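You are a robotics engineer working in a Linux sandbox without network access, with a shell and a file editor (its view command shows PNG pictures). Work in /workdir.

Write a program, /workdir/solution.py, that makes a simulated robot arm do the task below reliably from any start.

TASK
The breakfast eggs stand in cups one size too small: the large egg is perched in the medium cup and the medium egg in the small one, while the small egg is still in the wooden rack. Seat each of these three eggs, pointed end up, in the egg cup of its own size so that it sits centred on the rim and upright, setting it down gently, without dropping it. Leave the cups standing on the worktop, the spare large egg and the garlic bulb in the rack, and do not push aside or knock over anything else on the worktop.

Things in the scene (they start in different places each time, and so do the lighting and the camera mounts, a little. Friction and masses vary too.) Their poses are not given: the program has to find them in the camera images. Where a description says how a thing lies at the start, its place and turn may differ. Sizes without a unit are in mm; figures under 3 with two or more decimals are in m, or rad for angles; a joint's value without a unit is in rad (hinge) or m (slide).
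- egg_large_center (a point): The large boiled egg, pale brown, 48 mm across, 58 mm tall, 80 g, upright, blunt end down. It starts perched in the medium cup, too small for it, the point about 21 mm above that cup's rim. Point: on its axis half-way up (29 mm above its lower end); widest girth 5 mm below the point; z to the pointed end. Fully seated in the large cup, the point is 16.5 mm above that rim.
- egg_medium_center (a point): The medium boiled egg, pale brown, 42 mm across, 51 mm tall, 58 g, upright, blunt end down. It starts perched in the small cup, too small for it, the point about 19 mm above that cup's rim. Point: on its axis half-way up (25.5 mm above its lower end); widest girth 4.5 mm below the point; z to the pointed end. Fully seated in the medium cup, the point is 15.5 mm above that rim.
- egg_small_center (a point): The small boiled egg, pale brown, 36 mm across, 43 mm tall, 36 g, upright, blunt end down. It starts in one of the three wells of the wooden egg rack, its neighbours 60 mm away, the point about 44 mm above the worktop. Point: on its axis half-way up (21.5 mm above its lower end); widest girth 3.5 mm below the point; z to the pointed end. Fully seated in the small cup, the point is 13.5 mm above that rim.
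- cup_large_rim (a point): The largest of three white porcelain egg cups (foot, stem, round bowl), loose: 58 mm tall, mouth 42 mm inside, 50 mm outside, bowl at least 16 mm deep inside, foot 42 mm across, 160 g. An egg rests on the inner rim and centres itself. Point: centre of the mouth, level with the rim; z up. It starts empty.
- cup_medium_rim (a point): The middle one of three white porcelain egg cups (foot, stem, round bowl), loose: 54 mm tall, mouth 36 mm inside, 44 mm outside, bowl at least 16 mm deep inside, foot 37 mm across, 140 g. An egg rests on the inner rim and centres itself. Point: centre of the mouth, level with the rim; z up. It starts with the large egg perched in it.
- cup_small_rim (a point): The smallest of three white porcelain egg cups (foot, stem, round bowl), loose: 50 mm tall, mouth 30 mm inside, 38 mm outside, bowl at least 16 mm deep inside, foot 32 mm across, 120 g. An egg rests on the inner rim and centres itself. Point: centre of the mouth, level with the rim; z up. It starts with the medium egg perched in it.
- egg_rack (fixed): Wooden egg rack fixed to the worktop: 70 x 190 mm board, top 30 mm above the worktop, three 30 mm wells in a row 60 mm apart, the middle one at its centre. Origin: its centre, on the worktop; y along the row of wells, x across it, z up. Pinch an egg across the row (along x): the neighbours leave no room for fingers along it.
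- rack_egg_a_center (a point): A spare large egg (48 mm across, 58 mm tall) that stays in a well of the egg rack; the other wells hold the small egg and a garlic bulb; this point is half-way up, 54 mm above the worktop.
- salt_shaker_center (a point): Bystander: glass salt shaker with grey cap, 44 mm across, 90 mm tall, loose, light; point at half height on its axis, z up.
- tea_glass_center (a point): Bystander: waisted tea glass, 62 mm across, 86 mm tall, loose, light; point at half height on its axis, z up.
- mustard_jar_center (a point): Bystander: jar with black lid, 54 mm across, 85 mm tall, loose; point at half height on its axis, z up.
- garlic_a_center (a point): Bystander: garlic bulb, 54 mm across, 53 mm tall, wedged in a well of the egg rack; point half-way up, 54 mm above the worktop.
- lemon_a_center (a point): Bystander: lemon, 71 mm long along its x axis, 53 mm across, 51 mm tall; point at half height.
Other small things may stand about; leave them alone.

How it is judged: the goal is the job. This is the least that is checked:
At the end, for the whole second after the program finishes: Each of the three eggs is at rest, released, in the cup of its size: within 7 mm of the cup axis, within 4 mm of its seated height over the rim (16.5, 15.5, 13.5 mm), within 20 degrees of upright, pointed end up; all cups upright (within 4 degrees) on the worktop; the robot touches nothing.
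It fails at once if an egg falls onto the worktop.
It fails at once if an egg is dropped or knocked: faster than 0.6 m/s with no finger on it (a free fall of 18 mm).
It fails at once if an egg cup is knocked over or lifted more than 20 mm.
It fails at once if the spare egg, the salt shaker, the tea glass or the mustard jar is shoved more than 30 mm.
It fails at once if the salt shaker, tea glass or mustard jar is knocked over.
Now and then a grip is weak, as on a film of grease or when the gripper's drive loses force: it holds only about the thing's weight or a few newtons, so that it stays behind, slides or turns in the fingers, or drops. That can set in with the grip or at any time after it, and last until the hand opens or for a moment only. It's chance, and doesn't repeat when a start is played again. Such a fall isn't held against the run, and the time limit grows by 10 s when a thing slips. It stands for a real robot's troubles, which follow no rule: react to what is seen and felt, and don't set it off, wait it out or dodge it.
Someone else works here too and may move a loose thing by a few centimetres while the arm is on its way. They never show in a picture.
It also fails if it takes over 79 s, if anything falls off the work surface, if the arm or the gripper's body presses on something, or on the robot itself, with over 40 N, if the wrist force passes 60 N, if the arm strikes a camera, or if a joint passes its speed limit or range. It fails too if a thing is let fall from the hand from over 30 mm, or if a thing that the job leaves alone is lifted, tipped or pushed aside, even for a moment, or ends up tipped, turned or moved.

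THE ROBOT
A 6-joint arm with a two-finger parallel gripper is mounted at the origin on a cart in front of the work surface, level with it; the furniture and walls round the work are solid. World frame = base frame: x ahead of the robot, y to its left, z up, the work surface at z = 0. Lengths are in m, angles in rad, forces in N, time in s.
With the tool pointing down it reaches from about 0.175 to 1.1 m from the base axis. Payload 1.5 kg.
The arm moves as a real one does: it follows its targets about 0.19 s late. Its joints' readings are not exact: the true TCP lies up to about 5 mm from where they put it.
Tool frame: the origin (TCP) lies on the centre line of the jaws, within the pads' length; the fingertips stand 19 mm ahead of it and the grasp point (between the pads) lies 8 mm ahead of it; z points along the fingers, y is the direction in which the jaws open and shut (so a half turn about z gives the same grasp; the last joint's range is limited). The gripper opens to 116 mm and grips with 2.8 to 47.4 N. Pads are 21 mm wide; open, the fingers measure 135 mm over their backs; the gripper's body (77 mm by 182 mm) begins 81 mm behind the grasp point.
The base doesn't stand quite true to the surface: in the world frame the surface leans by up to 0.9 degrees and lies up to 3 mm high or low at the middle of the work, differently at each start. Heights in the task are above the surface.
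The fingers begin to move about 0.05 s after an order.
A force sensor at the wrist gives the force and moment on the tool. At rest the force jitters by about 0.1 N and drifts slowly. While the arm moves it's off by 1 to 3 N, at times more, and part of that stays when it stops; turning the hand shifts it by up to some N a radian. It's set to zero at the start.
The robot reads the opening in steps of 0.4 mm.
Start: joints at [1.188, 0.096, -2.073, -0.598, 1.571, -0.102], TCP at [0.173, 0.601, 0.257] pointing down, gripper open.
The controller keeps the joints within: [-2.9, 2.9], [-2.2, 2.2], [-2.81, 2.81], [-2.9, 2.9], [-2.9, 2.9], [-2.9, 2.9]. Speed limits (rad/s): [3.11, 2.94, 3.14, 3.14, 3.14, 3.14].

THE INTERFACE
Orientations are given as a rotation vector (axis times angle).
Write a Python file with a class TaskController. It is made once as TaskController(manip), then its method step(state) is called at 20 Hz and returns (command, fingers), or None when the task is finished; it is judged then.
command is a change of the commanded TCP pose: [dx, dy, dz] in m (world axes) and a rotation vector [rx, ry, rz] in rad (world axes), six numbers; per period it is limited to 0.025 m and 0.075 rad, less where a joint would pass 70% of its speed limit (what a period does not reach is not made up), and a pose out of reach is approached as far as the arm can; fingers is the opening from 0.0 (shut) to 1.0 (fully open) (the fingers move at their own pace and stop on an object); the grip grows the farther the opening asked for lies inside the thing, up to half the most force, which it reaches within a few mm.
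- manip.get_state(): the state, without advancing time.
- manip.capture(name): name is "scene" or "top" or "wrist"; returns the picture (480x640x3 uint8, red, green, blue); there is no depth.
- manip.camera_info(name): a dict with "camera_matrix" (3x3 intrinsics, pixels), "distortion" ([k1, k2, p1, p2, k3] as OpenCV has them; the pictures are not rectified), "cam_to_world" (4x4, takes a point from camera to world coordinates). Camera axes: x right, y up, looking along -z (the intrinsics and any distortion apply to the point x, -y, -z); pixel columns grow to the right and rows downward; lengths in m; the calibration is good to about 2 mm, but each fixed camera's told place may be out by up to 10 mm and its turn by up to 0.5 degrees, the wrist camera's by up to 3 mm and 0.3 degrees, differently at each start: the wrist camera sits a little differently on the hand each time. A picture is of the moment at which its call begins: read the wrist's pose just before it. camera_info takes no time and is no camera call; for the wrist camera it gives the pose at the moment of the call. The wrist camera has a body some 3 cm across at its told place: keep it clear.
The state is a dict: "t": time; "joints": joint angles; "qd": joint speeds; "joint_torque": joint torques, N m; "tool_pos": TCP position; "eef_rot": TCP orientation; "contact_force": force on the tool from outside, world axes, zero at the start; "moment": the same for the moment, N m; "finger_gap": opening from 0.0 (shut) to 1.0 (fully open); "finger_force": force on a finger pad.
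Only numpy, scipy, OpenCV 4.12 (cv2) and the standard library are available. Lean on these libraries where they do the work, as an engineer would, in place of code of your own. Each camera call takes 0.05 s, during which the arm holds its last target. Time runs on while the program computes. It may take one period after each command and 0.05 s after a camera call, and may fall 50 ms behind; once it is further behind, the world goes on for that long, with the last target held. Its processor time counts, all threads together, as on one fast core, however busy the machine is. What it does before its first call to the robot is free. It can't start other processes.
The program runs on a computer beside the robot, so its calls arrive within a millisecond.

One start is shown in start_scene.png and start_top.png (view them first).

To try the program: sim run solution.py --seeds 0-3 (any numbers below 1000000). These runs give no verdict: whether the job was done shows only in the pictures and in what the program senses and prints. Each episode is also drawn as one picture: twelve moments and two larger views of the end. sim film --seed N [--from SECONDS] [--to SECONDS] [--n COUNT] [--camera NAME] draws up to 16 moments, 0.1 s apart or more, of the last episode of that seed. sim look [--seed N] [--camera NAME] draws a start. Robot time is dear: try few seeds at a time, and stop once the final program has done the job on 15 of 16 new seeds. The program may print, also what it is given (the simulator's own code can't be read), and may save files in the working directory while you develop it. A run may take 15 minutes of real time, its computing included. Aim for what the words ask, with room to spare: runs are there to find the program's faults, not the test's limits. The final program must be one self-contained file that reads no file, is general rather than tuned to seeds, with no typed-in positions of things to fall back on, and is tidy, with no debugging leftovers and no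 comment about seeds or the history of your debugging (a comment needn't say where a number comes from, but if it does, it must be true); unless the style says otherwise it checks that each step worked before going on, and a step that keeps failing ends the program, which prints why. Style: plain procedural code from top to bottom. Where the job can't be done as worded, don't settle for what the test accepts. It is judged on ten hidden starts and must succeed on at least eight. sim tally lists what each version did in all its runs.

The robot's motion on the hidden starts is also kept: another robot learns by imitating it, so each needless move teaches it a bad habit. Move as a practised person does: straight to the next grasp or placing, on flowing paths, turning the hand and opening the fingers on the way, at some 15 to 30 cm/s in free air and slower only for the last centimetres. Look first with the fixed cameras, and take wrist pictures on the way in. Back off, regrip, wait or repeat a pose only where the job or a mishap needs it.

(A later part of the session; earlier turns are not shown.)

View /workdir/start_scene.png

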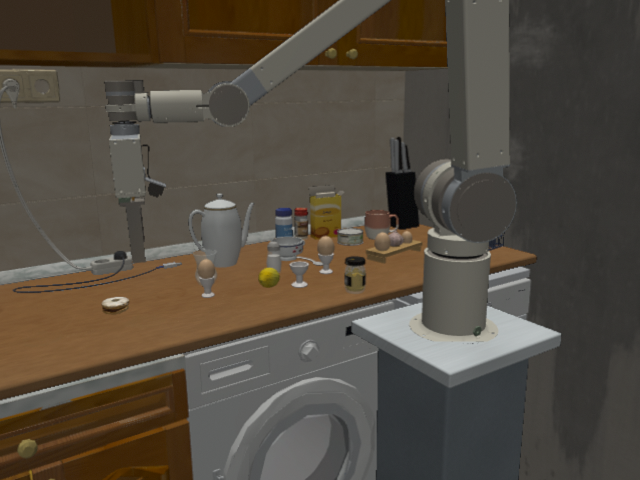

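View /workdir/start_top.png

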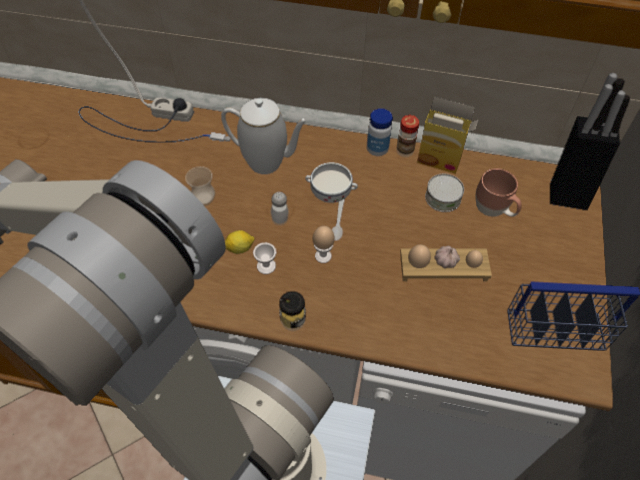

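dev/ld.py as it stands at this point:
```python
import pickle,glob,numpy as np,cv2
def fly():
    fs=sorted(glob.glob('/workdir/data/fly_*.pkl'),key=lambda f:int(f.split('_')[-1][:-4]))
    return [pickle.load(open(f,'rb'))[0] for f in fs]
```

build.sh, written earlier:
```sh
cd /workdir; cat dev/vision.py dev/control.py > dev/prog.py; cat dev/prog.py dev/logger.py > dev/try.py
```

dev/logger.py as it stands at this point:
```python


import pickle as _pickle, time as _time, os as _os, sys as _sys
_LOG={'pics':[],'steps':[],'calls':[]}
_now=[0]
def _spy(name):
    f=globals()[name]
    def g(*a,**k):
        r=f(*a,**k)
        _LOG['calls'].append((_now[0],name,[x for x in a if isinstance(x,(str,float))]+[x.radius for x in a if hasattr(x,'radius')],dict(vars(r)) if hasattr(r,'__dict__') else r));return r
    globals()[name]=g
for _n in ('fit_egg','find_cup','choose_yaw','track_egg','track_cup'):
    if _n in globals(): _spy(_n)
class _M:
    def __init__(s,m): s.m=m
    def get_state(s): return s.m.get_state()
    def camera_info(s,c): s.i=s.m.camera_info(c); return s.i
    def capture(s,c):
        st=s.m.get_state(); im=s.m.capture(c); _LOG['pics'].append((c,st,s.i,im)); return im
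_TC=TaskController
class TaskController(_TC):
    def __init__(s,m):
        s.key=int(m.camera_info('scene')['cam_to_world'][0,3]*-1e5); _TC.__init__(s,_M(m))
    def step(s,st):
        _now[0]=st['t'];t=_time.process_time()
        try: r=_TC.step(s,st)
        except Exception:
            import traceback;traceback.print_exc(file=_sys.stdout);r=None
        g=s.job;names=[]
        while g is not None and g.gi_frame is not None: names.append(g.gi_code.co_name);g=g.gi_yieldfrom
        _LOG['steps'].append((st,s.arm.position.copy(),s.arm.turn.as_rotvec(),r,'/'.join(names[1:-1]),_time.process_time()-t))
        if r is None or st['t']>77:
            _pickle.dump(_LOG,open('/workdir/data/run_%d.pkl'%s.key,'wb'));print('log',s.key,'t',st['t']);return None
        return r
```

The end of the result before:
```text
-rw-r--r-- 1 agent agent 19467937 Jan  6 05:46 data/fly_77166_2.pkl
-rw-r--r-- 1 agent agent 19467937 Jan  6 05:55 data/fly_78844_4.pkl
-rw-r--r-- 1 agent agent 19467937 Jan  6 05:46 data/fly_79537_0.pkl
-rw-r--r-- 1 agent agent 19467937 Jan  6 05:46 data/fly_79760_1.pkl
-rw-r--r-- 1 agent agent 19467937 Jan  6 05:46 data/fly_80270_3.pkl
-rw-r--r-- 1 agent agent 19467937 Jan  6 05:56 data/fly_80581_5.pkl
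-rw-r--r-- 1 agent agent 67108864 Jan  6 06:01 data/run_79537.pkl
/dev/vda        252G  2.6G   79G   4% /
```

```bash
cd /workdir; python3 - <<'E'
s=open('dev/logger.py').read()
s=s.replace("            _pickle.dump(_LOG,","""            _P=_LOG.pop('pics');_LOG['n']=len(_P)
            for k in range(0,len(_P),50): _pickle.dump(_P[k:k+50],open('/workdir/data/pic_%d_%d.pkl'%(s.key,k),'wb'))
            _pickle.dump(_LOG,""")
open('dev/logger.py','w').write(s)
E
cat >> dev/ld.py <<'E'
def run(key,pics=True):
    L=pickle.load(open(f'/workdir/data/run_{key}.pkl','rb'))
    if pics: L['pics']=sum([pickle.load(open(f'/workdir/data/pic_{key}_{k}.pkl','rb')) for k in range(0,L['n'],50)],[])
    return L
E
cat > dev/show.py <<'E'
import sys;sys.path.insert(0,'/workdir/dev')
from ld import *
from scipy.spatial.transform import Rotation as R
np.set_printoptions(precision=1,suppress=True,linewidth=200)
L=run(sys.argv[1],False);a,b=float(sys.argv[2]),float(sys.argv[3])
for st,p,r,cmd,ph,cpu in L['steps']:
    if a<=st['t']<=b:
        T=R.from_rotvec(st['eef_rot']);M=T.as_matrix()
        print(f"{st['t']:.2f} {ph:12s} {st['tool_pos']*1e3} e{(st['tool_pos']-p)*1e3} y{np.arctan2(M[1,0],M[0,0]):.2f} F{st['contact_force']} g{st['finger_gap']*116:.1f} f{st['finger_force']:.1f} {cpu*1e3:.0f}ms")
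        for t,n,ar,res in L['calls']:
            if t==st['t'] and n in('fit_egg','find_cup') and res:
                print('            ',n,ar,res['centre']*1e3,(res['axis']*57.3)[:2] if 'axis' in res else '',f"s{res['seen']:.2f} m{res['match']:.2f}",'hand',T.inv().apply(res['centre']-st['tool_pos'])*1e3)
E
sh dev/build.sh; sim run dev/try.py --seeds 1-4
```

```text
seed 1: ran (5.43 s, 0.17 s of it while the program computed)
  peaks (forces smoothed over 0.04 s; joint_speed as a share of its limit): {'wrist_N': 1.47, 'joint_speed': 0.32}
  printed:
    Stopped: the large egg is not to be seen
    log 77166 t 4.125
seed 2: ran (21.96 s, 0.21 s of it while the program computed)
  peaks (forces smoothed over 0.04 s; joint_speed as a share of its limit): {'wrist_N': 4.7, 'joint_speed': 0.43}; upsets: ['cup_large was moved 19 mm at 3.2 s']
  printed:
    log 80270 t 20.6083
seed 3: ran (45.14 s, 0.19 s of it while the program computed)
  peaks (forces smoothed over 0.04 s; joint_speed as a share of its limit): {'wrist_N': 5.59, 'joint_speed': 0.45}; upsets: ['cup_large was moved 25 mm at 2.2 s']
  printed:
    log 79760 t 43.7917
seed 4: stopped at 16.26 s: the force at the wrist passed 60 N (16.26 s, 0.17 s of it while the program computed)
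  peaks (forces smoothed over 0.04 s; joint_speed as a share of its limit): {'wrist_N': 64.77, 'joint_speed': 0.46}
seed 1 drawn, picture: /workdir/pics/film_12_1.png
seed 2 drawn, picture: /workdir/pics/film_12_2.png
seed 3 drawn, picture: /workdir/pics/film_12_3.png
seed 4 drawn, picture: /workdir/pics/film_12_4.png
4 run
```

```bash
cd /workdir; python3 dev/show.py 77166 0 5 | grep -A1 -B1 "^   " | cut -c1-170| head -60; echo; python3 dev/show.py 80270 2.4 8
```

View /workdir/pics/film_12_4.png

View /workdir/pics/film_12_3.png

```text
0.00 pick/steer   [172.5 600.3 256.7] e[-6.1  9.4 -0. ] y1.29 F[0. 0. 0.] g116.2 f0.0 289ms
             fit_egg [0.0225] [479.3  83.6 109. ] [-0. -0.] s1.00 m0.91 hand [-411.6  437.6  148.3]
             fit_egg [0.0225] [ 404.  -241.   105.4] [ 0. -0.] s1.00 m1.00 hand [-744.4  454.9  152.4]
             fit_egg [0.0225] [ 464.9 -308.3   35.9] [ 0. -0.] s1.00 m0.59 hand [-792.2  532.   222. ]
             fit_egg [0.0225] [489.2 101.3  74.3] [-0. -0.] s1.00 m0.86 hand [-391.8  442.3  183. ]
             fit_egg [0.0225] [ 835.1 -133.6   17.4] [-0.  0.] s1.00 m0.78 hand [-521.9  839.6  240. ]
             fit_egg [0.0225] [634.7 369.9  19. ] [-0. -0.] s1.00 m0.94 hand [-93.4 507.9 237.7]
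             fit_egg [0.0225] [ 280.2 -117.9  108. ] [0. 0.] s1.00 m0.47 hand [-660.3  301.9  149.6]
             fit_egg [0.018] [ 467.4 -304.9   26.1] [0. 0.] s1.00 m1.00 hand [-788.2  533.5  231.7]
             fit_egg [0.018] [ 940.3 -120.1 -121.9] [-0. -0.] s1.00 m0.61 hand [-479.7  937.   379.2]
             fit_egg [0.018] [ 430.2 -454.7 -115. ] [0. 0.] s1.00 m0.70 hand [-942.2  539.2  373.1]
             fit_egg [0.018] [413.1  62.5 211.6] [-0.  0.] s1.00 m0.55 hand [-450.3  379.8   45.7]
             fit_egg [0.018] [ 390.4 -239.9  137.3] [-0.  0.] s1.00 m0.64 hand [-747.2  441.5  120.4]
             find_cup [0.058, 0.4, 0.001] [486.6 176.   57.8]  s1.00 m0.91 hand [-320.7  419.2  199.3]
0.38 pick/steer   [172.5 600.3 256.7] e[-18.4  28.1   0. ] y1.29 F[-0.1 -0.  -0.1] g116.2 f0.0 23ms
--
1.18 pick/steer   [257.4 476.2 260.2] e[-38.7  64.6   3.5] y0.72 F[-2.7 -0.4 -1.8] g65.9 f0.0 35ms
             fit_egg [0.024] [523.8 408.2  36.3] [-0. -0.] s0.73 m0.74 hand [155.1 226.6 224.3]
1.27 pick/steer   [271.7 455.7 260.7] e[-31.   54.1   4. ] y0.62 F[-0.2  0.1  1. ] g65.9 f0.0 1ms
--
1.98 pick/steer   [364.4 315.8 261. ] e[-42.1  54.8   4.3] y0.01 F[-2.2  1.1  0.4] g65.9 f0.0 59ms
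             fit_egg [0.024] [524.7 279.2  84.5] [-0. -0.] s0.52 m0.76 hand [158.6  38.6 177.6]
             find_cup [np.float64(0.057824664348696916), 0.07, 0.0005] [498.5 168.3  57.9]  s1.00 m0.98 hand [131.5 149.4 203.4]
             find_cup [np.float64(0.05788492746142144), 0.01, 0.008] [498.5 168.5  58.2]  s1.00 m0.98 hand [131.4 149.3 203.1]
2.08 pick/steer   [378.4 294.7 261. ] e[-38.3  36.1   4.3] y-0.06 F[-0.5 -0.1 -0.1] g65.9 f0.0 1ms
--
2.17 pick/steer   [390.6 277.6 260.3] e[-60.5  13.9   5. ] y-0.12 F[-0.6  1.5 -0. ] g65.9 f0.0 61ms
             fit_egg [0.021] [509.7 415.7  64.8] [ 0. -0.] s1.00 m0.97 hand [ 100.8 -150.   196.9]
2.27 pick/steer   [405.1 265.3 257.4] e[-56.9  -0.8   5.5] y-0.19 F[-0.5  0.   0.7] g65.9 f0.0 1ms
--
2.38 pick/steer   [424.1 262.2 256.9] e[-65.3  -9.6  26.9] y-0.27 F[-2.7  0.2  1.2] g65.9 f0.0 48ms
             find_cup [np.float64(0.05821281204150846), 0.07, 0.0005] [498.5 168.7  58.5]  s1.00 m0.98 hand [ 96.8  70.3 198.3]
             find_cup [np.float64(0.05849921745091853), 0.01, 0.008] [498.6 168.9  60. ]  s1.00 m0.95 hand [ 96.7  70.1 196.9]
2.48 pick/steer   [448.1 265.3 254.6] e[-49.   -8.1  33.7] y-0.33 F[-1.3  0.3 -0. ] g65.9 f0.0 1ms
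--
2.58 pick/steer   [468.1 269.1 246.6] e[-48.7  -8.5  55.3] y-0.35 F[-1.9  1.6  0.5] g65.9 f0.0 40ms
             fit_egg [0.024] [537.8 267.6  88.4] [ 0. -0.] s1.00 m0.81 hand [ 65.4 -22.4 158.5]
             fit_egg [0.021] [509.4 415.6  65.3] [ 0. -0.] s1.00 m0.94 hand [ -12.5 -151.3  181.7]
2.67 pick/steer   [486.2 272.7 230.7] e[-34.2  -5.6  49.4] y-0.35 F[-0.9  0.4  1.2] g65.9 f0.0 1ms
--
2.77 pick/steer   [500.2 275.5 213.3] e[-29.9  -0.8  52.2] y-0.31 F[-2.5  0.4  2. ] g65.9 f0.0 47ms
             fit_egg [0.024] [543.8 269.   82.8] [ 0. -0.] s1.00 m0.81 hand [ 43.5  -7.  130.6]
             find_cup [np.float64(0.05996424635256464), 0.07, 0.0005] [498.8 168.6  59.7]  s1.00 m0.85 hand [ 31.1 102.3 153.6]
             find_cup [np.float64(0.059664889321627175), 0.01, 0.008] [498.4 168.3  58.5]  s1.00 m0.86 hand [ 30.9 102.8 154.8]
2.88 pick/steer   [511.9 277.9 192.9] e[-22.7   3.5  34.2] y-0.26 F[-1.7  1.5 -0.7] g65.9 f0.0 1ms
--
2.98 pick/steer   [518.7 277.9 175.5] e[-24.2   8.4  13.8] y-0.23 F[-3.5  0.6 -0.7] g65.9 f0.0 45ms
             fit_egg [0.021] [509.5 415.   65.2] [0. 0.] s1.00 m0.97 hand [ -39.2 -131.8  110.2]
3.08 pick/steer   [526.6 275.7 164.7] e[-16.7   6.4   2.8] y-0.22 F[-2.1 -0.1 -1.2] g65.9 f0.0 1ms
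--
3.17 pick/steer   [534.4 273.1 161.9] e[-9.4  4.  -0.1] y-0.25 F[-1.7 -0.1 -0.6] g65.9 f0.0 53ms
             find_cup [np.float64(0.05845775513304891), 0.07, 0.0005] [498.6 168.1  58.6]  s1.00 m0.94 hand [ -7.8 110.3 103.5]
             find_cup [np.float64(0.05860573126519742), 0.01, 0.008] [498.7 168.2  58.9]  s1.00 m0.94 hand [ -7.7 110.2 103.3]
3.27 pick/steer   [539.8 271.1 163.2] e[-4.   2.1  3.5] y-0.33 F[-1.4  0.6 -0.5] g65.9 f0.0 1ms
--
3.58 pick/steer   [544.  270.3 160. ] e[ 0.2  1.3 23.6] y-0.58 F[-2.7  0.6 -0.6] g65.9 f0.0 55ms
             find_cup [np.float64(0.05886708007564855), 0.07, 0.0005] [498.8 168.5  58.8]  s1.00 m0.92 hand [ 17.9 110.2 100.9]
             find_cup [np.float64(0.0587979156271877), 0.01, 0.008] [498.8 168.5  58.7]  s1.00 m0.89 hand [ 17.9 110.2 101. ]
3.67 pick/steer   [545.3 270.7 155.2] e[ 1.5  1.7 22.6] y-0.68 F[-2.7  1.  -0.8] g65.9 f0.0 1ms
--

2.41 pick/steer   [459.1 271.9 254.3] e[-29.2  43.   54.4] y0.49 F[-1.4  1.3  1.2] g65.9 f0.0 39ms
             fit_egg [0.024] [492.6 223.5  73.5] [-0.  0.] s1.00 m0.95 hand [  4.3  58.3 180.9]
             find_cup [np.float64(0.06321321280326954), 0.07, 0.0005] [413.5 369.2  62.8]  s1.00 m0.91 hand [   3.  -107.5  191.4]
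             find_cup [np.float64(0.0628338842154203), 0.01, 0.008] [413.1 369.4  61.6]  s1.00 m0.96 hand [   2.7 -107.9  192.6]
2.51 pick/steer   [472.2 256.4 240.8] e[-18.2  30.2  50.1] y0.58 F[ 0.7 -1.   0.6] g65.9 f0.0 1ms
2.56 pick/steer   [476.6 250.1 233.1] e[-14.7  25.   51.3] y0.62 F[-0.5 -0.6  1.1] g65.9 f0.0 1ms
2.61 pick/steer   [481.5 244.4 225. ] e[-10.8  21.   59.8] y0.67 F[-0.4  0.5  0.4] g65.9 f0.0 26ms
             fit_egg [0.024] [492.5 223.1  72.8] [-0. -0.] s1.00 m0.98 hand [ -6.4  22.9 152.1]
             fit_egg [0.021] [482.   48.3  62.1] [-0.  0.] s0.62 m0.90 hand [-123.4  153.3  162. ]
2.71 pick/steer   [488.7 235.1 206.2] e[-3.7 11.8 47.3] y0.76 F[ 0.1  0.4 -1.2] g65.9 f0.0 1ms
2.76 pick/steer   [490.5 232.1 197.5] e[-1.9  8.8 43.6] y0.81 F[ 0.   0.8 -1.7] g65.9 f0.0 1ms
2.81 pick/steer   [492.4 230.2 189.2] e[ 0.1  7.  44.3] y0.85 F[-1.2 -0.6 -1.3] g65.9 f0.0 39ms
             fit_egg [0.024] [492.2 223.2  72.4] [-0. -0.] s1.00 m0.95 hand [ -6.3   3.9 116.9]
             find_cup [np.float64(0.06164055294411608), 0.07, 0.0005] [413.1 369.2  61. ]  s1.00 m0.98 hand [  51.5 -151.7  128. ]
             find_cup [np.float64(0.060974494696502644), 0.01, 0.008] [412.8 369.4  60.3]  s1.00 m0.95 hand [  51.5 -152.1  128.6]
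2.91 pick/steer   [493.7 227.9 172.8] e[ 1.4  4.7 30.6] y0.95 F[-0.9  0.6 -1.3] g65.9 f0.0 1ms
2.96 pick/steer   [493.6 227.2 166.3] e[ 1.3  4.  27.5] y0.99 F[-0.4 -0.8  0. ] g65.9 f0.0 0ms
3.01 pick/steer   [493.9 227.  160.9] e[ 1.6  3.7 29.6] y1.04 F[-0.5 -0.5  0.1] g65.9 f0.0 23ms
             fit_egg [0.024] [492.2 223.3  72.3] [-0. -0.] s1.00 m1.00 hand [-4.4  0.1 88.6]
3.11 pick/steer   [494.1 226.8 151.8] e[ 1.8  3.5 23.8] y1.13 F[ 0.3  0.3 -0.2] g65.9 f0.0 1ms
3.16 pick/steer   [494.  226.7 148.2] e[ 1.8  3.5 24.4] y1.18 F[ 0.2 -0.7  0.7] g65.9 f0.0 1ms
3.21 pick/steer   [494.4 226.8 144.9] e[ 2.   3.5 29.7] y1.22 F[-0.3 -0.9  0.2] g65.9 f0.0 36ms
             fit_egg [0.024] [492.4 223.4  72.5] [-0.  0.] s1.00 m0.98 hand [-4.3 -1.2 72.3]
             find_cup [np.float64(0.06029535126226417), 0.07, 0.0005] [412.8 369.7  59.9]  s1.00 m0.89 hand [ 106.  -126.    84.7]
             find_cup [np.float64(0.05993645229439376), 0.01, 0.008] [412.7 369.7  59.8]  s1.00 m0.83 hand [ 106.  -126.1   84.8]
3.31 pick/steer   [494.6 226.9 137.3] e[ 2.3  3.6 27.4] y1.31 F[ 0.6 -1.1  0.2] g65.9 f0.0 1ms
3.36 pick/steer   [494.5 226.9 133.6] e[ 2.2  3.5 28.3] y1.35 F[-0.2 -0.6  0.7] g65.9 f0.0 1ms
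3.41 pick/steer   [494.9 227.  129.9] e[ 2.4  3.5 32.3] y1.39 F[-0.3  0.3  0.9] g65.9 f0.0 27ms
             fit_egg [0.024] [492.5 223.6  72.8] [-0.  0.] s1.00 m0.98 hand [-4.  -2.2 57.1]
3.51 pick/steer   [495.1 227.  120.5] e[ 2.5  3.5 25.7] y1.47 F[0.8 0.6 0.8] g65.9 f0.0 1ms
3.56 pick/steer   [494.8 227.  116. ] e[ 2.3  3.4 23.6] y1.49 F[ 0.5  0.5 -0.2] g65.9 f0.0 1ms
3.61 pick/steer   [495.  227.  111.8] e[ 2.5  3.3 23.5] y1.51 F[-0.2 -0.2  0.4] g65.9 f0.0 37ms
             fit_egg [0.024] [492.5 223.8  72.8] [-0. -0.] s1.00 m0.98 hand [-3.5 -2.6 38.9]
             find_cup [np.float64(0.059832788511587645), 0.07, 0.0005] [429.5 361.1  59.3]  s0.54 m0.60 hand [130.  -73.3  52.4]
3.71 pick/steer   [494.9 227.  103.8] e[ 2.4  3.2 17. ] y1.54 F[ 0.1 -0.2  0.2] g65.9 f0.0 1ms
3.76 pick/steer   [494.4 226.9 100.4] e[ 1.9  3.2 14.5] y1.55 F[-0.3  0.5  0.3] g65.9 f0.0 1ms
3.81 pick/steer   [493.9 226.8  97.2] e[ 1.4  3.1 11.7] y1.56 F[-0.2  0.9  0.5] g65.9 f0.0 1ms
3.86 pick/steer   [493.3 226.6  94.1] e[0.8 2.9 8.9] y1.56 F[ 0.1 -0.2  0.9] g65.9 f0.0 1ms
3.91 pick/steer   [492.6 226.5  91.4] e[0.1 2.7 6.4] y1.56 F[0.  0.6 0.5] g65.9 f0.0 0ms
3.96 pick/steer   [492.1 226.3  89.3] e[-0.4  2.6  4.4] y1.56 F[ 0.2  0.3 -0.1] g65.9 f0.0 1ms
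4.01 pick         [491.9 226.   88. ] e[-0.6  2.3  3.1] y1.56 F[ 0.6  0.4 -0.3] g65.9 f0.0 1ms
4.06 pick         [491.8 225.8  87.2] e[-0.7  2.   2.3] y1.56 F[ 0.5 -0.  -0.3] g65.9 f0.0 0ms
4.11 pick         [491.9 225.7  86.8] e[-0.6  1.9  1.9] y1.56 F[0.1 0.1 0.1] g63.2 f0.0 1ms
4.16 pick         [491.9 225.6  86.6] e[-0.6  1.9  1.6] y1.56 F[-0.2  0.2  0.3] g57.9 f0.0 1ms
4.21 pick         [491.9 225.6  86.4] e[-0.6  1.9  1.5] y1.56 F[0.1 0.2 0.3] g51.8 f0.0 1ms
4.26 place/steer  [492.  225.6  86.4] e[-0.5  1.9 -1.3] y1.56 F[ 0.7 -0.3  0.5] g47.2 f23.8 1ms
4.31 place/steer  [492.  225.6  86.4] e[ -0.4   1.9 -18.1] y1.56 F[ 0.6 -0.1  0.5] g47.2 f23.7 34ms
             find_cup [np.float64(0.059832788511587645), 0.07, 0.0005] [427.1 362.2  53.2]  s0.38 m0.61 hand [136.1 -65.8  33.4]
4.41 place/steer  [492.1 225.6  86.4] e[ -0.4   1.9 -28.1] y1.56 F[ 0.6 -0.1  0.7] g47.2 f23.7 1ms
4.46 place/steer  [491.9 225.6  86.8] e[ -0.6   1.8 -37.7] y1.56 F[ 0.5  0.5 -0.8] g47.2 f23.7 1ms
4.51 place/steer  [490.3 225.1  89. ] e[  0.1  -2.9 -55.5] y1.56 F[-0.9  0.6 -1.4] g47.2 f23.7 31ms
             find_cup [np.float64(0.059832788511587645), 0.07, 0.0005] [427.5 362.   54.7]  s0.38 m0.58 hand [136.5 -63.4  34.6]
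4.61 place/steer  [488.2 224.4 102.4] e[  0.3  -7.9 -51.1] y1.56 F[ 0.3 -1.1  0.3] g47.2 f23.7 1ms
4.66 place/steer  [487.5 224.2 110.2] e[  3.1 -14.5 -50.6] y1.56 F[0.4 0.2 0. ] g47.2 f23.7 1ms
4.71 place/steer  [486.  223.8 118.3] e[ 11.8 -33.6 -48.2] y1.56 F[ 0.1 -1.7 -0.3] g47.2 f23.7 27ms
             fit_egg [0.02, 0.1, 0.024] [485.8 222.1 105. ] [0.6 0.6] s0.66 m0.95 hand [-1.6 -0.  13.2]
             find_cup [np.float64(0.059832788511587645), 0.07, 0.0005] [429.9 361.   59.7]  s0.45 m0.60 hand [137.  -56.4  58.9]
4.81 place/steer  [484.2 227.5 137.6] e[ 15.6 -40.3 -29.2] y1.56 F[ 1.   0.8 -0.9] g47.2 f23.7 1ms
4.86 place/steer  [483.3 231.5 146.1] e[ 20.5 -46.8 -20.7] y1.56 F[ 1.6 -1.1 -0.8] g47.2 f23.7 1ms
4.91 place/steer  [480.5 238.1 152.4] e[ 26.4 -62.7 -14.4] y1.57 F[ 0.5 -1.7 -0.7] g47.2 f23.7 34ms
             fit_egg [0.02, 0.1, 0.024] [480.4 236.5 139.1] [ 0.1 -0. ] s0.69 m1.00 hand [-1.6 -0.1 13.3]
             find_cup [np.float64(0.059832788511587645), 0.07, 0.0005] [430.1 361.5  60.6]  s0.79 m0.80 hand [123.6 -49.7  92. ]
             find_cup [np.float64(0.06062600702055258), 0.01, 0.008] [430.4 361.5  61.6]  s0.79 m0.76 hand [123.5 -49.4  90.9]
5.01 place/steer  [471.2 256.  159.3] e[ 21.3 -55.5  -7.5] y1.61 F[-0.2 -0.6 -1.6] g47.2 f23.7 1ms
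5.06 place/steer  [466.4 264.7 160.5] e[ 20.3 -56.6  -6.2] y1.64 F[-0.1 -1.  -1.1] g47.2 f23.7 1ms
5.11 place/steer  [461.3 274.7 161.2] e[ 22.1 -64.4  -5.6] y1.67 F[ 0.3 -2.1 -3.1] g47.2 f23.7 34ms
             fit_egg [0.02, 0.1, 0.024] [461.3 273.1 147.6] [ 0.2 -0.8] s0.67 m0.98 hand [-1.6 -0.1 13.6]
             find_cup [np.float64(0.06164522295449763), 0.07, 0.0005] [430.3 361.9  61.5]  s1.00 m0.96 hand [ 90.  -21.4  99.7]
             find_cup [np.float64(0.06153759322694451), 0.01, 0.008] [430.3 362.   61.4]  s1.00 m0.94 hand [ 90.  -21.4  99.9]
5.21 place/steer  [452.4 297.  164.1] e[ 15.8 -48.8  -2.7] y1.75 F[-0.   0.2 -2.2] g47.2 f23.7 1ms
5.26 place/steer  [448.9 306.5 164.9] e[ 14.7 -45.5   0.9] y1.78 F[1.  0.4 0.4] g47.2 f23.7 2ms
5.31 place/steer  [445.2 316.  165.2] e[ 14.4 -45.6  17.4] y1.81 F[-0.3  0.9 -2.7] g47.2 f23.7 37ms
             fit_egg [0.02, 0.1, 0.024] [445.6 314.4 151.9] [-1.3 -0. ] s0.67 m1.00 hand [-1.6  0.  13.3]
             find_cup [np.float64(0.06138992762038304), 0.07, 0.0005] [430.7 362.2  61.5]  s1.00 m0.99 hand [ 48.1  -3.  103.8]
             find_cup [np.float64(0.061501050171616396), 0.01, 0.008] [430.7 362.2  61.6]  s1.00 m0.98 hand [ 48.1  -3.  103.7]
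5.41 place/steer  [438.3 333.6 164.6] e[  8.2 -30.1  25.4] y1.86 F[-1.3  2.1 -1. ] g47.2 f23.7 1ms
5.46 place/steer  [435.5 340.4 162.9] e[  5.4 -23.3  31.4] y1.88 F[-0.6 -0.3  0.1] g47.2 f23.7 1ms
5.51 place/steer  [433.4 347.1 159.2] e[  3.  -16.8  40.8] y1.89 F[-1.9  0.5  0.2] g47.2 f23.7 36ms
             fit_egg [0.02, 0.1, 0.024] [433.9 345.4 145.6] [-0.5 -0.7] s0.67 m0.98 hand [-1.7 -0.  13.6]
             find_cup [np.float64(0.06159950706303778), 0.07, 0.0005] [431.1 362.3  61.6]  s0.88 m0.89 hand [15.1  2.9 97.6]
             find_cup [np.float64(0.06162876697812352), 0.01, 0.008] [431.1 362.3  61.7]  s0.88 m0.87 hand [15.1  2.9 97.5]
5.61 place/steer  [430.7 357.  145.7] e[ 0.2 -6.9 32. ] y1.91 F[-0.8  1.5 -0.6] g47.2 f23.7 1ms
5.66 place/steer  [429.8 359.4 138.7] e[-0.7 -4.5 29.1] y1.91 F[-0.7  0.4 -1.7] g47.2 f23.7 1ms
5.71 place/steer  [430.1 361.4 132.4] e[-0.3 -2.3 30. ] y1.91 F[ 1.1  0.3 -0.5] g47.2 f23.7 31ms
             fit_egg [0.02, 0.1, 0.024] [430.6 359.8 119. ] [-0.4  0.4] s0.66 m1.00 hand [-1.7 -0.1 13.4]
             find_cup [np.float64(0.06170691736949138), 0.07, 0.0005] [430.9 362.   61. ]  s0.58 m0.79 hand [ 0.3  1.2 71.4]
5.81 place/steer  [431.3 363.5 120.8] e[ 0.9 -0.2 21. ] y1.91 F[ 0.4  0.5 -2. ] g47.2 f23.7 1ms
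5.86 place/steer  [431.8 364.1 116.4] e[ 1.4  0.5 18.9] y1.91 F[-0.3 -0.8 -0.7] g47.2 f23.7 1ms
5.91 place/steer  [432.2 364.8 112.7] e[ 1.8  1.2 17.1] y1.91 F[ 0.5 -0.7 -0.1] g47.2 f23.7 1ms
5.96 place/steer  [432.1 365.1 108.8] e[ 1.7  1.5 14.9] y1.91 F[-0.5  0.7 -1. ] g47.2 f23.7 1ms
6.01 place/steer  [431.4 365.1 105. ] e[ 1.   1.5 12.5] y1.91 F[-0.2  0.  -1. ] g47.2 f23.7 1ms
6.06 place/steer  [430.7 365.  101.7] e[ 0.4  1.4 10.4] y1.91 F[-0.5  0.   0. ] g47.2 f23.7 1ms
6.11 place/steer  [430.2 365.   99. ] e[-0.2  1.4  8.7] y1.91 F[-0.1  0.2 -0.8] g47.2 f23.7 1ms
6.16 place/steer  [430.  365.1  96.8] e[-0.4  1.5  7.5] y1.91 F[ 0.1  0.5 -0.7] g47.2 f23.7 1ms
6.21 place        [429.8 365.3  95.1] e[-0.6  1.7  6.2] y1.91 F[-0.   0.4 -0.8] g47.2 f23.7 1ms
6.26 place        [429.8 365.4  93.8] e[-0.6  1.8  5.2] y1.91 F[ 0.2 -0.4 -0.5] g47.2 f23.7 1ms
6.31 place        [429.7 365.5  92.6] e[-0.7  1.9  4.5] y1.91 F[ 0.1  0.5 -0.8] g47.2 f23.7 1ms
6.36 place        [429.7 365.6  91.6] e[-0.7  2.   3.9] y1.91 F[-0.1  0.5 -0.8] g47.2 f23.7 1ms
6.41 place        [429.6 365.6  90.8] e[-0.8  2.   3.5] y1.91 F[-0.   0.  -0.8] g47.2 f23.7 1ms
6.46 place        [429.6 365.6  90.2] e[-0.8  2.   3.3] y1.91 F[ 0.  -0.1 -0. ] g47.2 f23.7 1ms
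6.51 place        [429.6 365.6  89.7] e[-0.8  2.   3.2] y1.91 F[-0.  -0.2  0. ] g47.2 f23.7 1ms
6.56 place        [429.6 365.6  89.2] e[-0.8  2.   3.1] y1.91 F[ 0.3 -0.4 -0.2] g47.2 f23.7 0ms
6.61 place        [429.6 365.6  88.8] e[-0.8  2.   3.1] y1.91 F[ 0.  -0.5 -0.4] g47.2 f23.7 1ms
6.66 place        [429.6 365.6  88.4] e[-0.8  2.   3. ] y1.91 F[-0.2 -0.5 -0.1] g47.2 f23.7 1ms
6.71 place        [429.6 365.6  87.9] e[-0.8  2.   3. ] y1.91 F[ 0.3 -0.4  0.4] g47.2 f23.7 1ms
6.76 place        [429.7 365.7  87.6] e[-0.7  2.1  2.7] y1.91 F[ 0.2 -1.   3.1] g47.2 f23.7 1ms
6.81 place        [430.  365.8  87.5] e[-0.4  2.2  2.6] y1.91 F[ 0.  -1.7  6. ] g47.2 f23.7 1ms
6.86 place        [429.8 365.8  87. ] e[-0.6  2.2  2. ] y1.91 F[ 0.1 -0.4 -0.2] g49.9 f0.1 1ms
6.91 pick/steer   [429.6 365.6  86.4] e[-0.7  2.1 -1.3] y1.91 F[-0.3  0.3  0.2] g55.2 f0.0 1ms
6.96 pick/steer   [429.5 365.6  86. ] e[ -0.8   2.  -18.5] y1.91 F[ 0.2  0.4 -0. ] g60.9 f0.0 21ms
7.06 pick/steer   [429.5 365.6  85.9] e[ -0.9   2.  -28.6] y1.91 F[0.1 0.3 0.1] g65.5 f0.0 2ms
7.11 pick/steer   [429.5 365.5  86.4] e[ -0.9   1.9 -38.2] y1.91 F[ 0.6  0.5 -0.3] g65.9 f0.0 2ms
7.16 pick/steer   [428.3 364.8  88.8] e[ -3.    7.1 -55.8] y1.91 F[ 0.7  0.1 -0.8] g65.9 f0.0 17ms
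7.26 pick/steer   [426.6 363.6 102.4] e[ -5.6  11.4 -50.9] y1.91 F[ 0.1 -0.4  0.7] g65.9 f0.0 1ms
7.31 pick/steer   [426.1 363.3 110.4] e[ -7.4  18.7 -49.9] y1.91 F[0.3 0.3 0.1] g65.9 f0.0 1ms
7.36 pick/steer   [424.8 362.3 118.8] e[-12.2  39.1 -46.2] y1.92 F[-0.7  1.2 -0.2] g63.2 f0.0 16ms
7.46 pick/steer   [425.5 357.6 138.9] e[-13.4  46.2 -26.1] y1.92 F[ 0.5 -0.2  0.5] g60.6 f0.0 1ms
7.51 pick/steer   [427.7 354.  147.9] e[-13.1  54.5 -17.1] y1.92 F[ 0.7  1.3 -0.4] g60.2 f0.0 1ms
7.56 pick/steer   [431.1 347.8 155.5] e[-13.7  72.   -9.5] y1.92 F[1.2 1.4 1.3] g60.2 f0.0 20ms
7.66 pick/steer   [436.2 328.  163.3] e[-10.5  64.1  -1.7] y1.92 F[ 1.4 -0.3  1.3] g60.2 f0.0 1ms
7.71 pick/steer   [437.5 317.8 164.2] e[-11.1  65.6  -0.8] y1.92 F[-0.4  0.6 -0.3] g60.2 f0.0 1ms
7.76 pick/steer   [439.2 306.2 164.5] e[-13.3  77.7  -0.5] y1.92 F[-1.4  1.1 -0.8] g60.2 f0.0 21ms
7.86 pick/steer   [443.  281.4 164.4] e[-11.5  64.8  -0.6] y1.92 F[-1.4 -1.   0.2] g60.2 f0.0 1ms
7.91 pick/steer   [444.6 270.6 164.4] e[-11.8  65.8  -0.6] y1.92 F[-1.5  0.   0.5] g60.2 f0.0 1ms
7.96 pick/steer   [446.7 258.8 164.4] e[-13.6  77.8  -0.6] y1.92 F[-0.8  0.6  0.4] g60.2 f0.0 17ms
```

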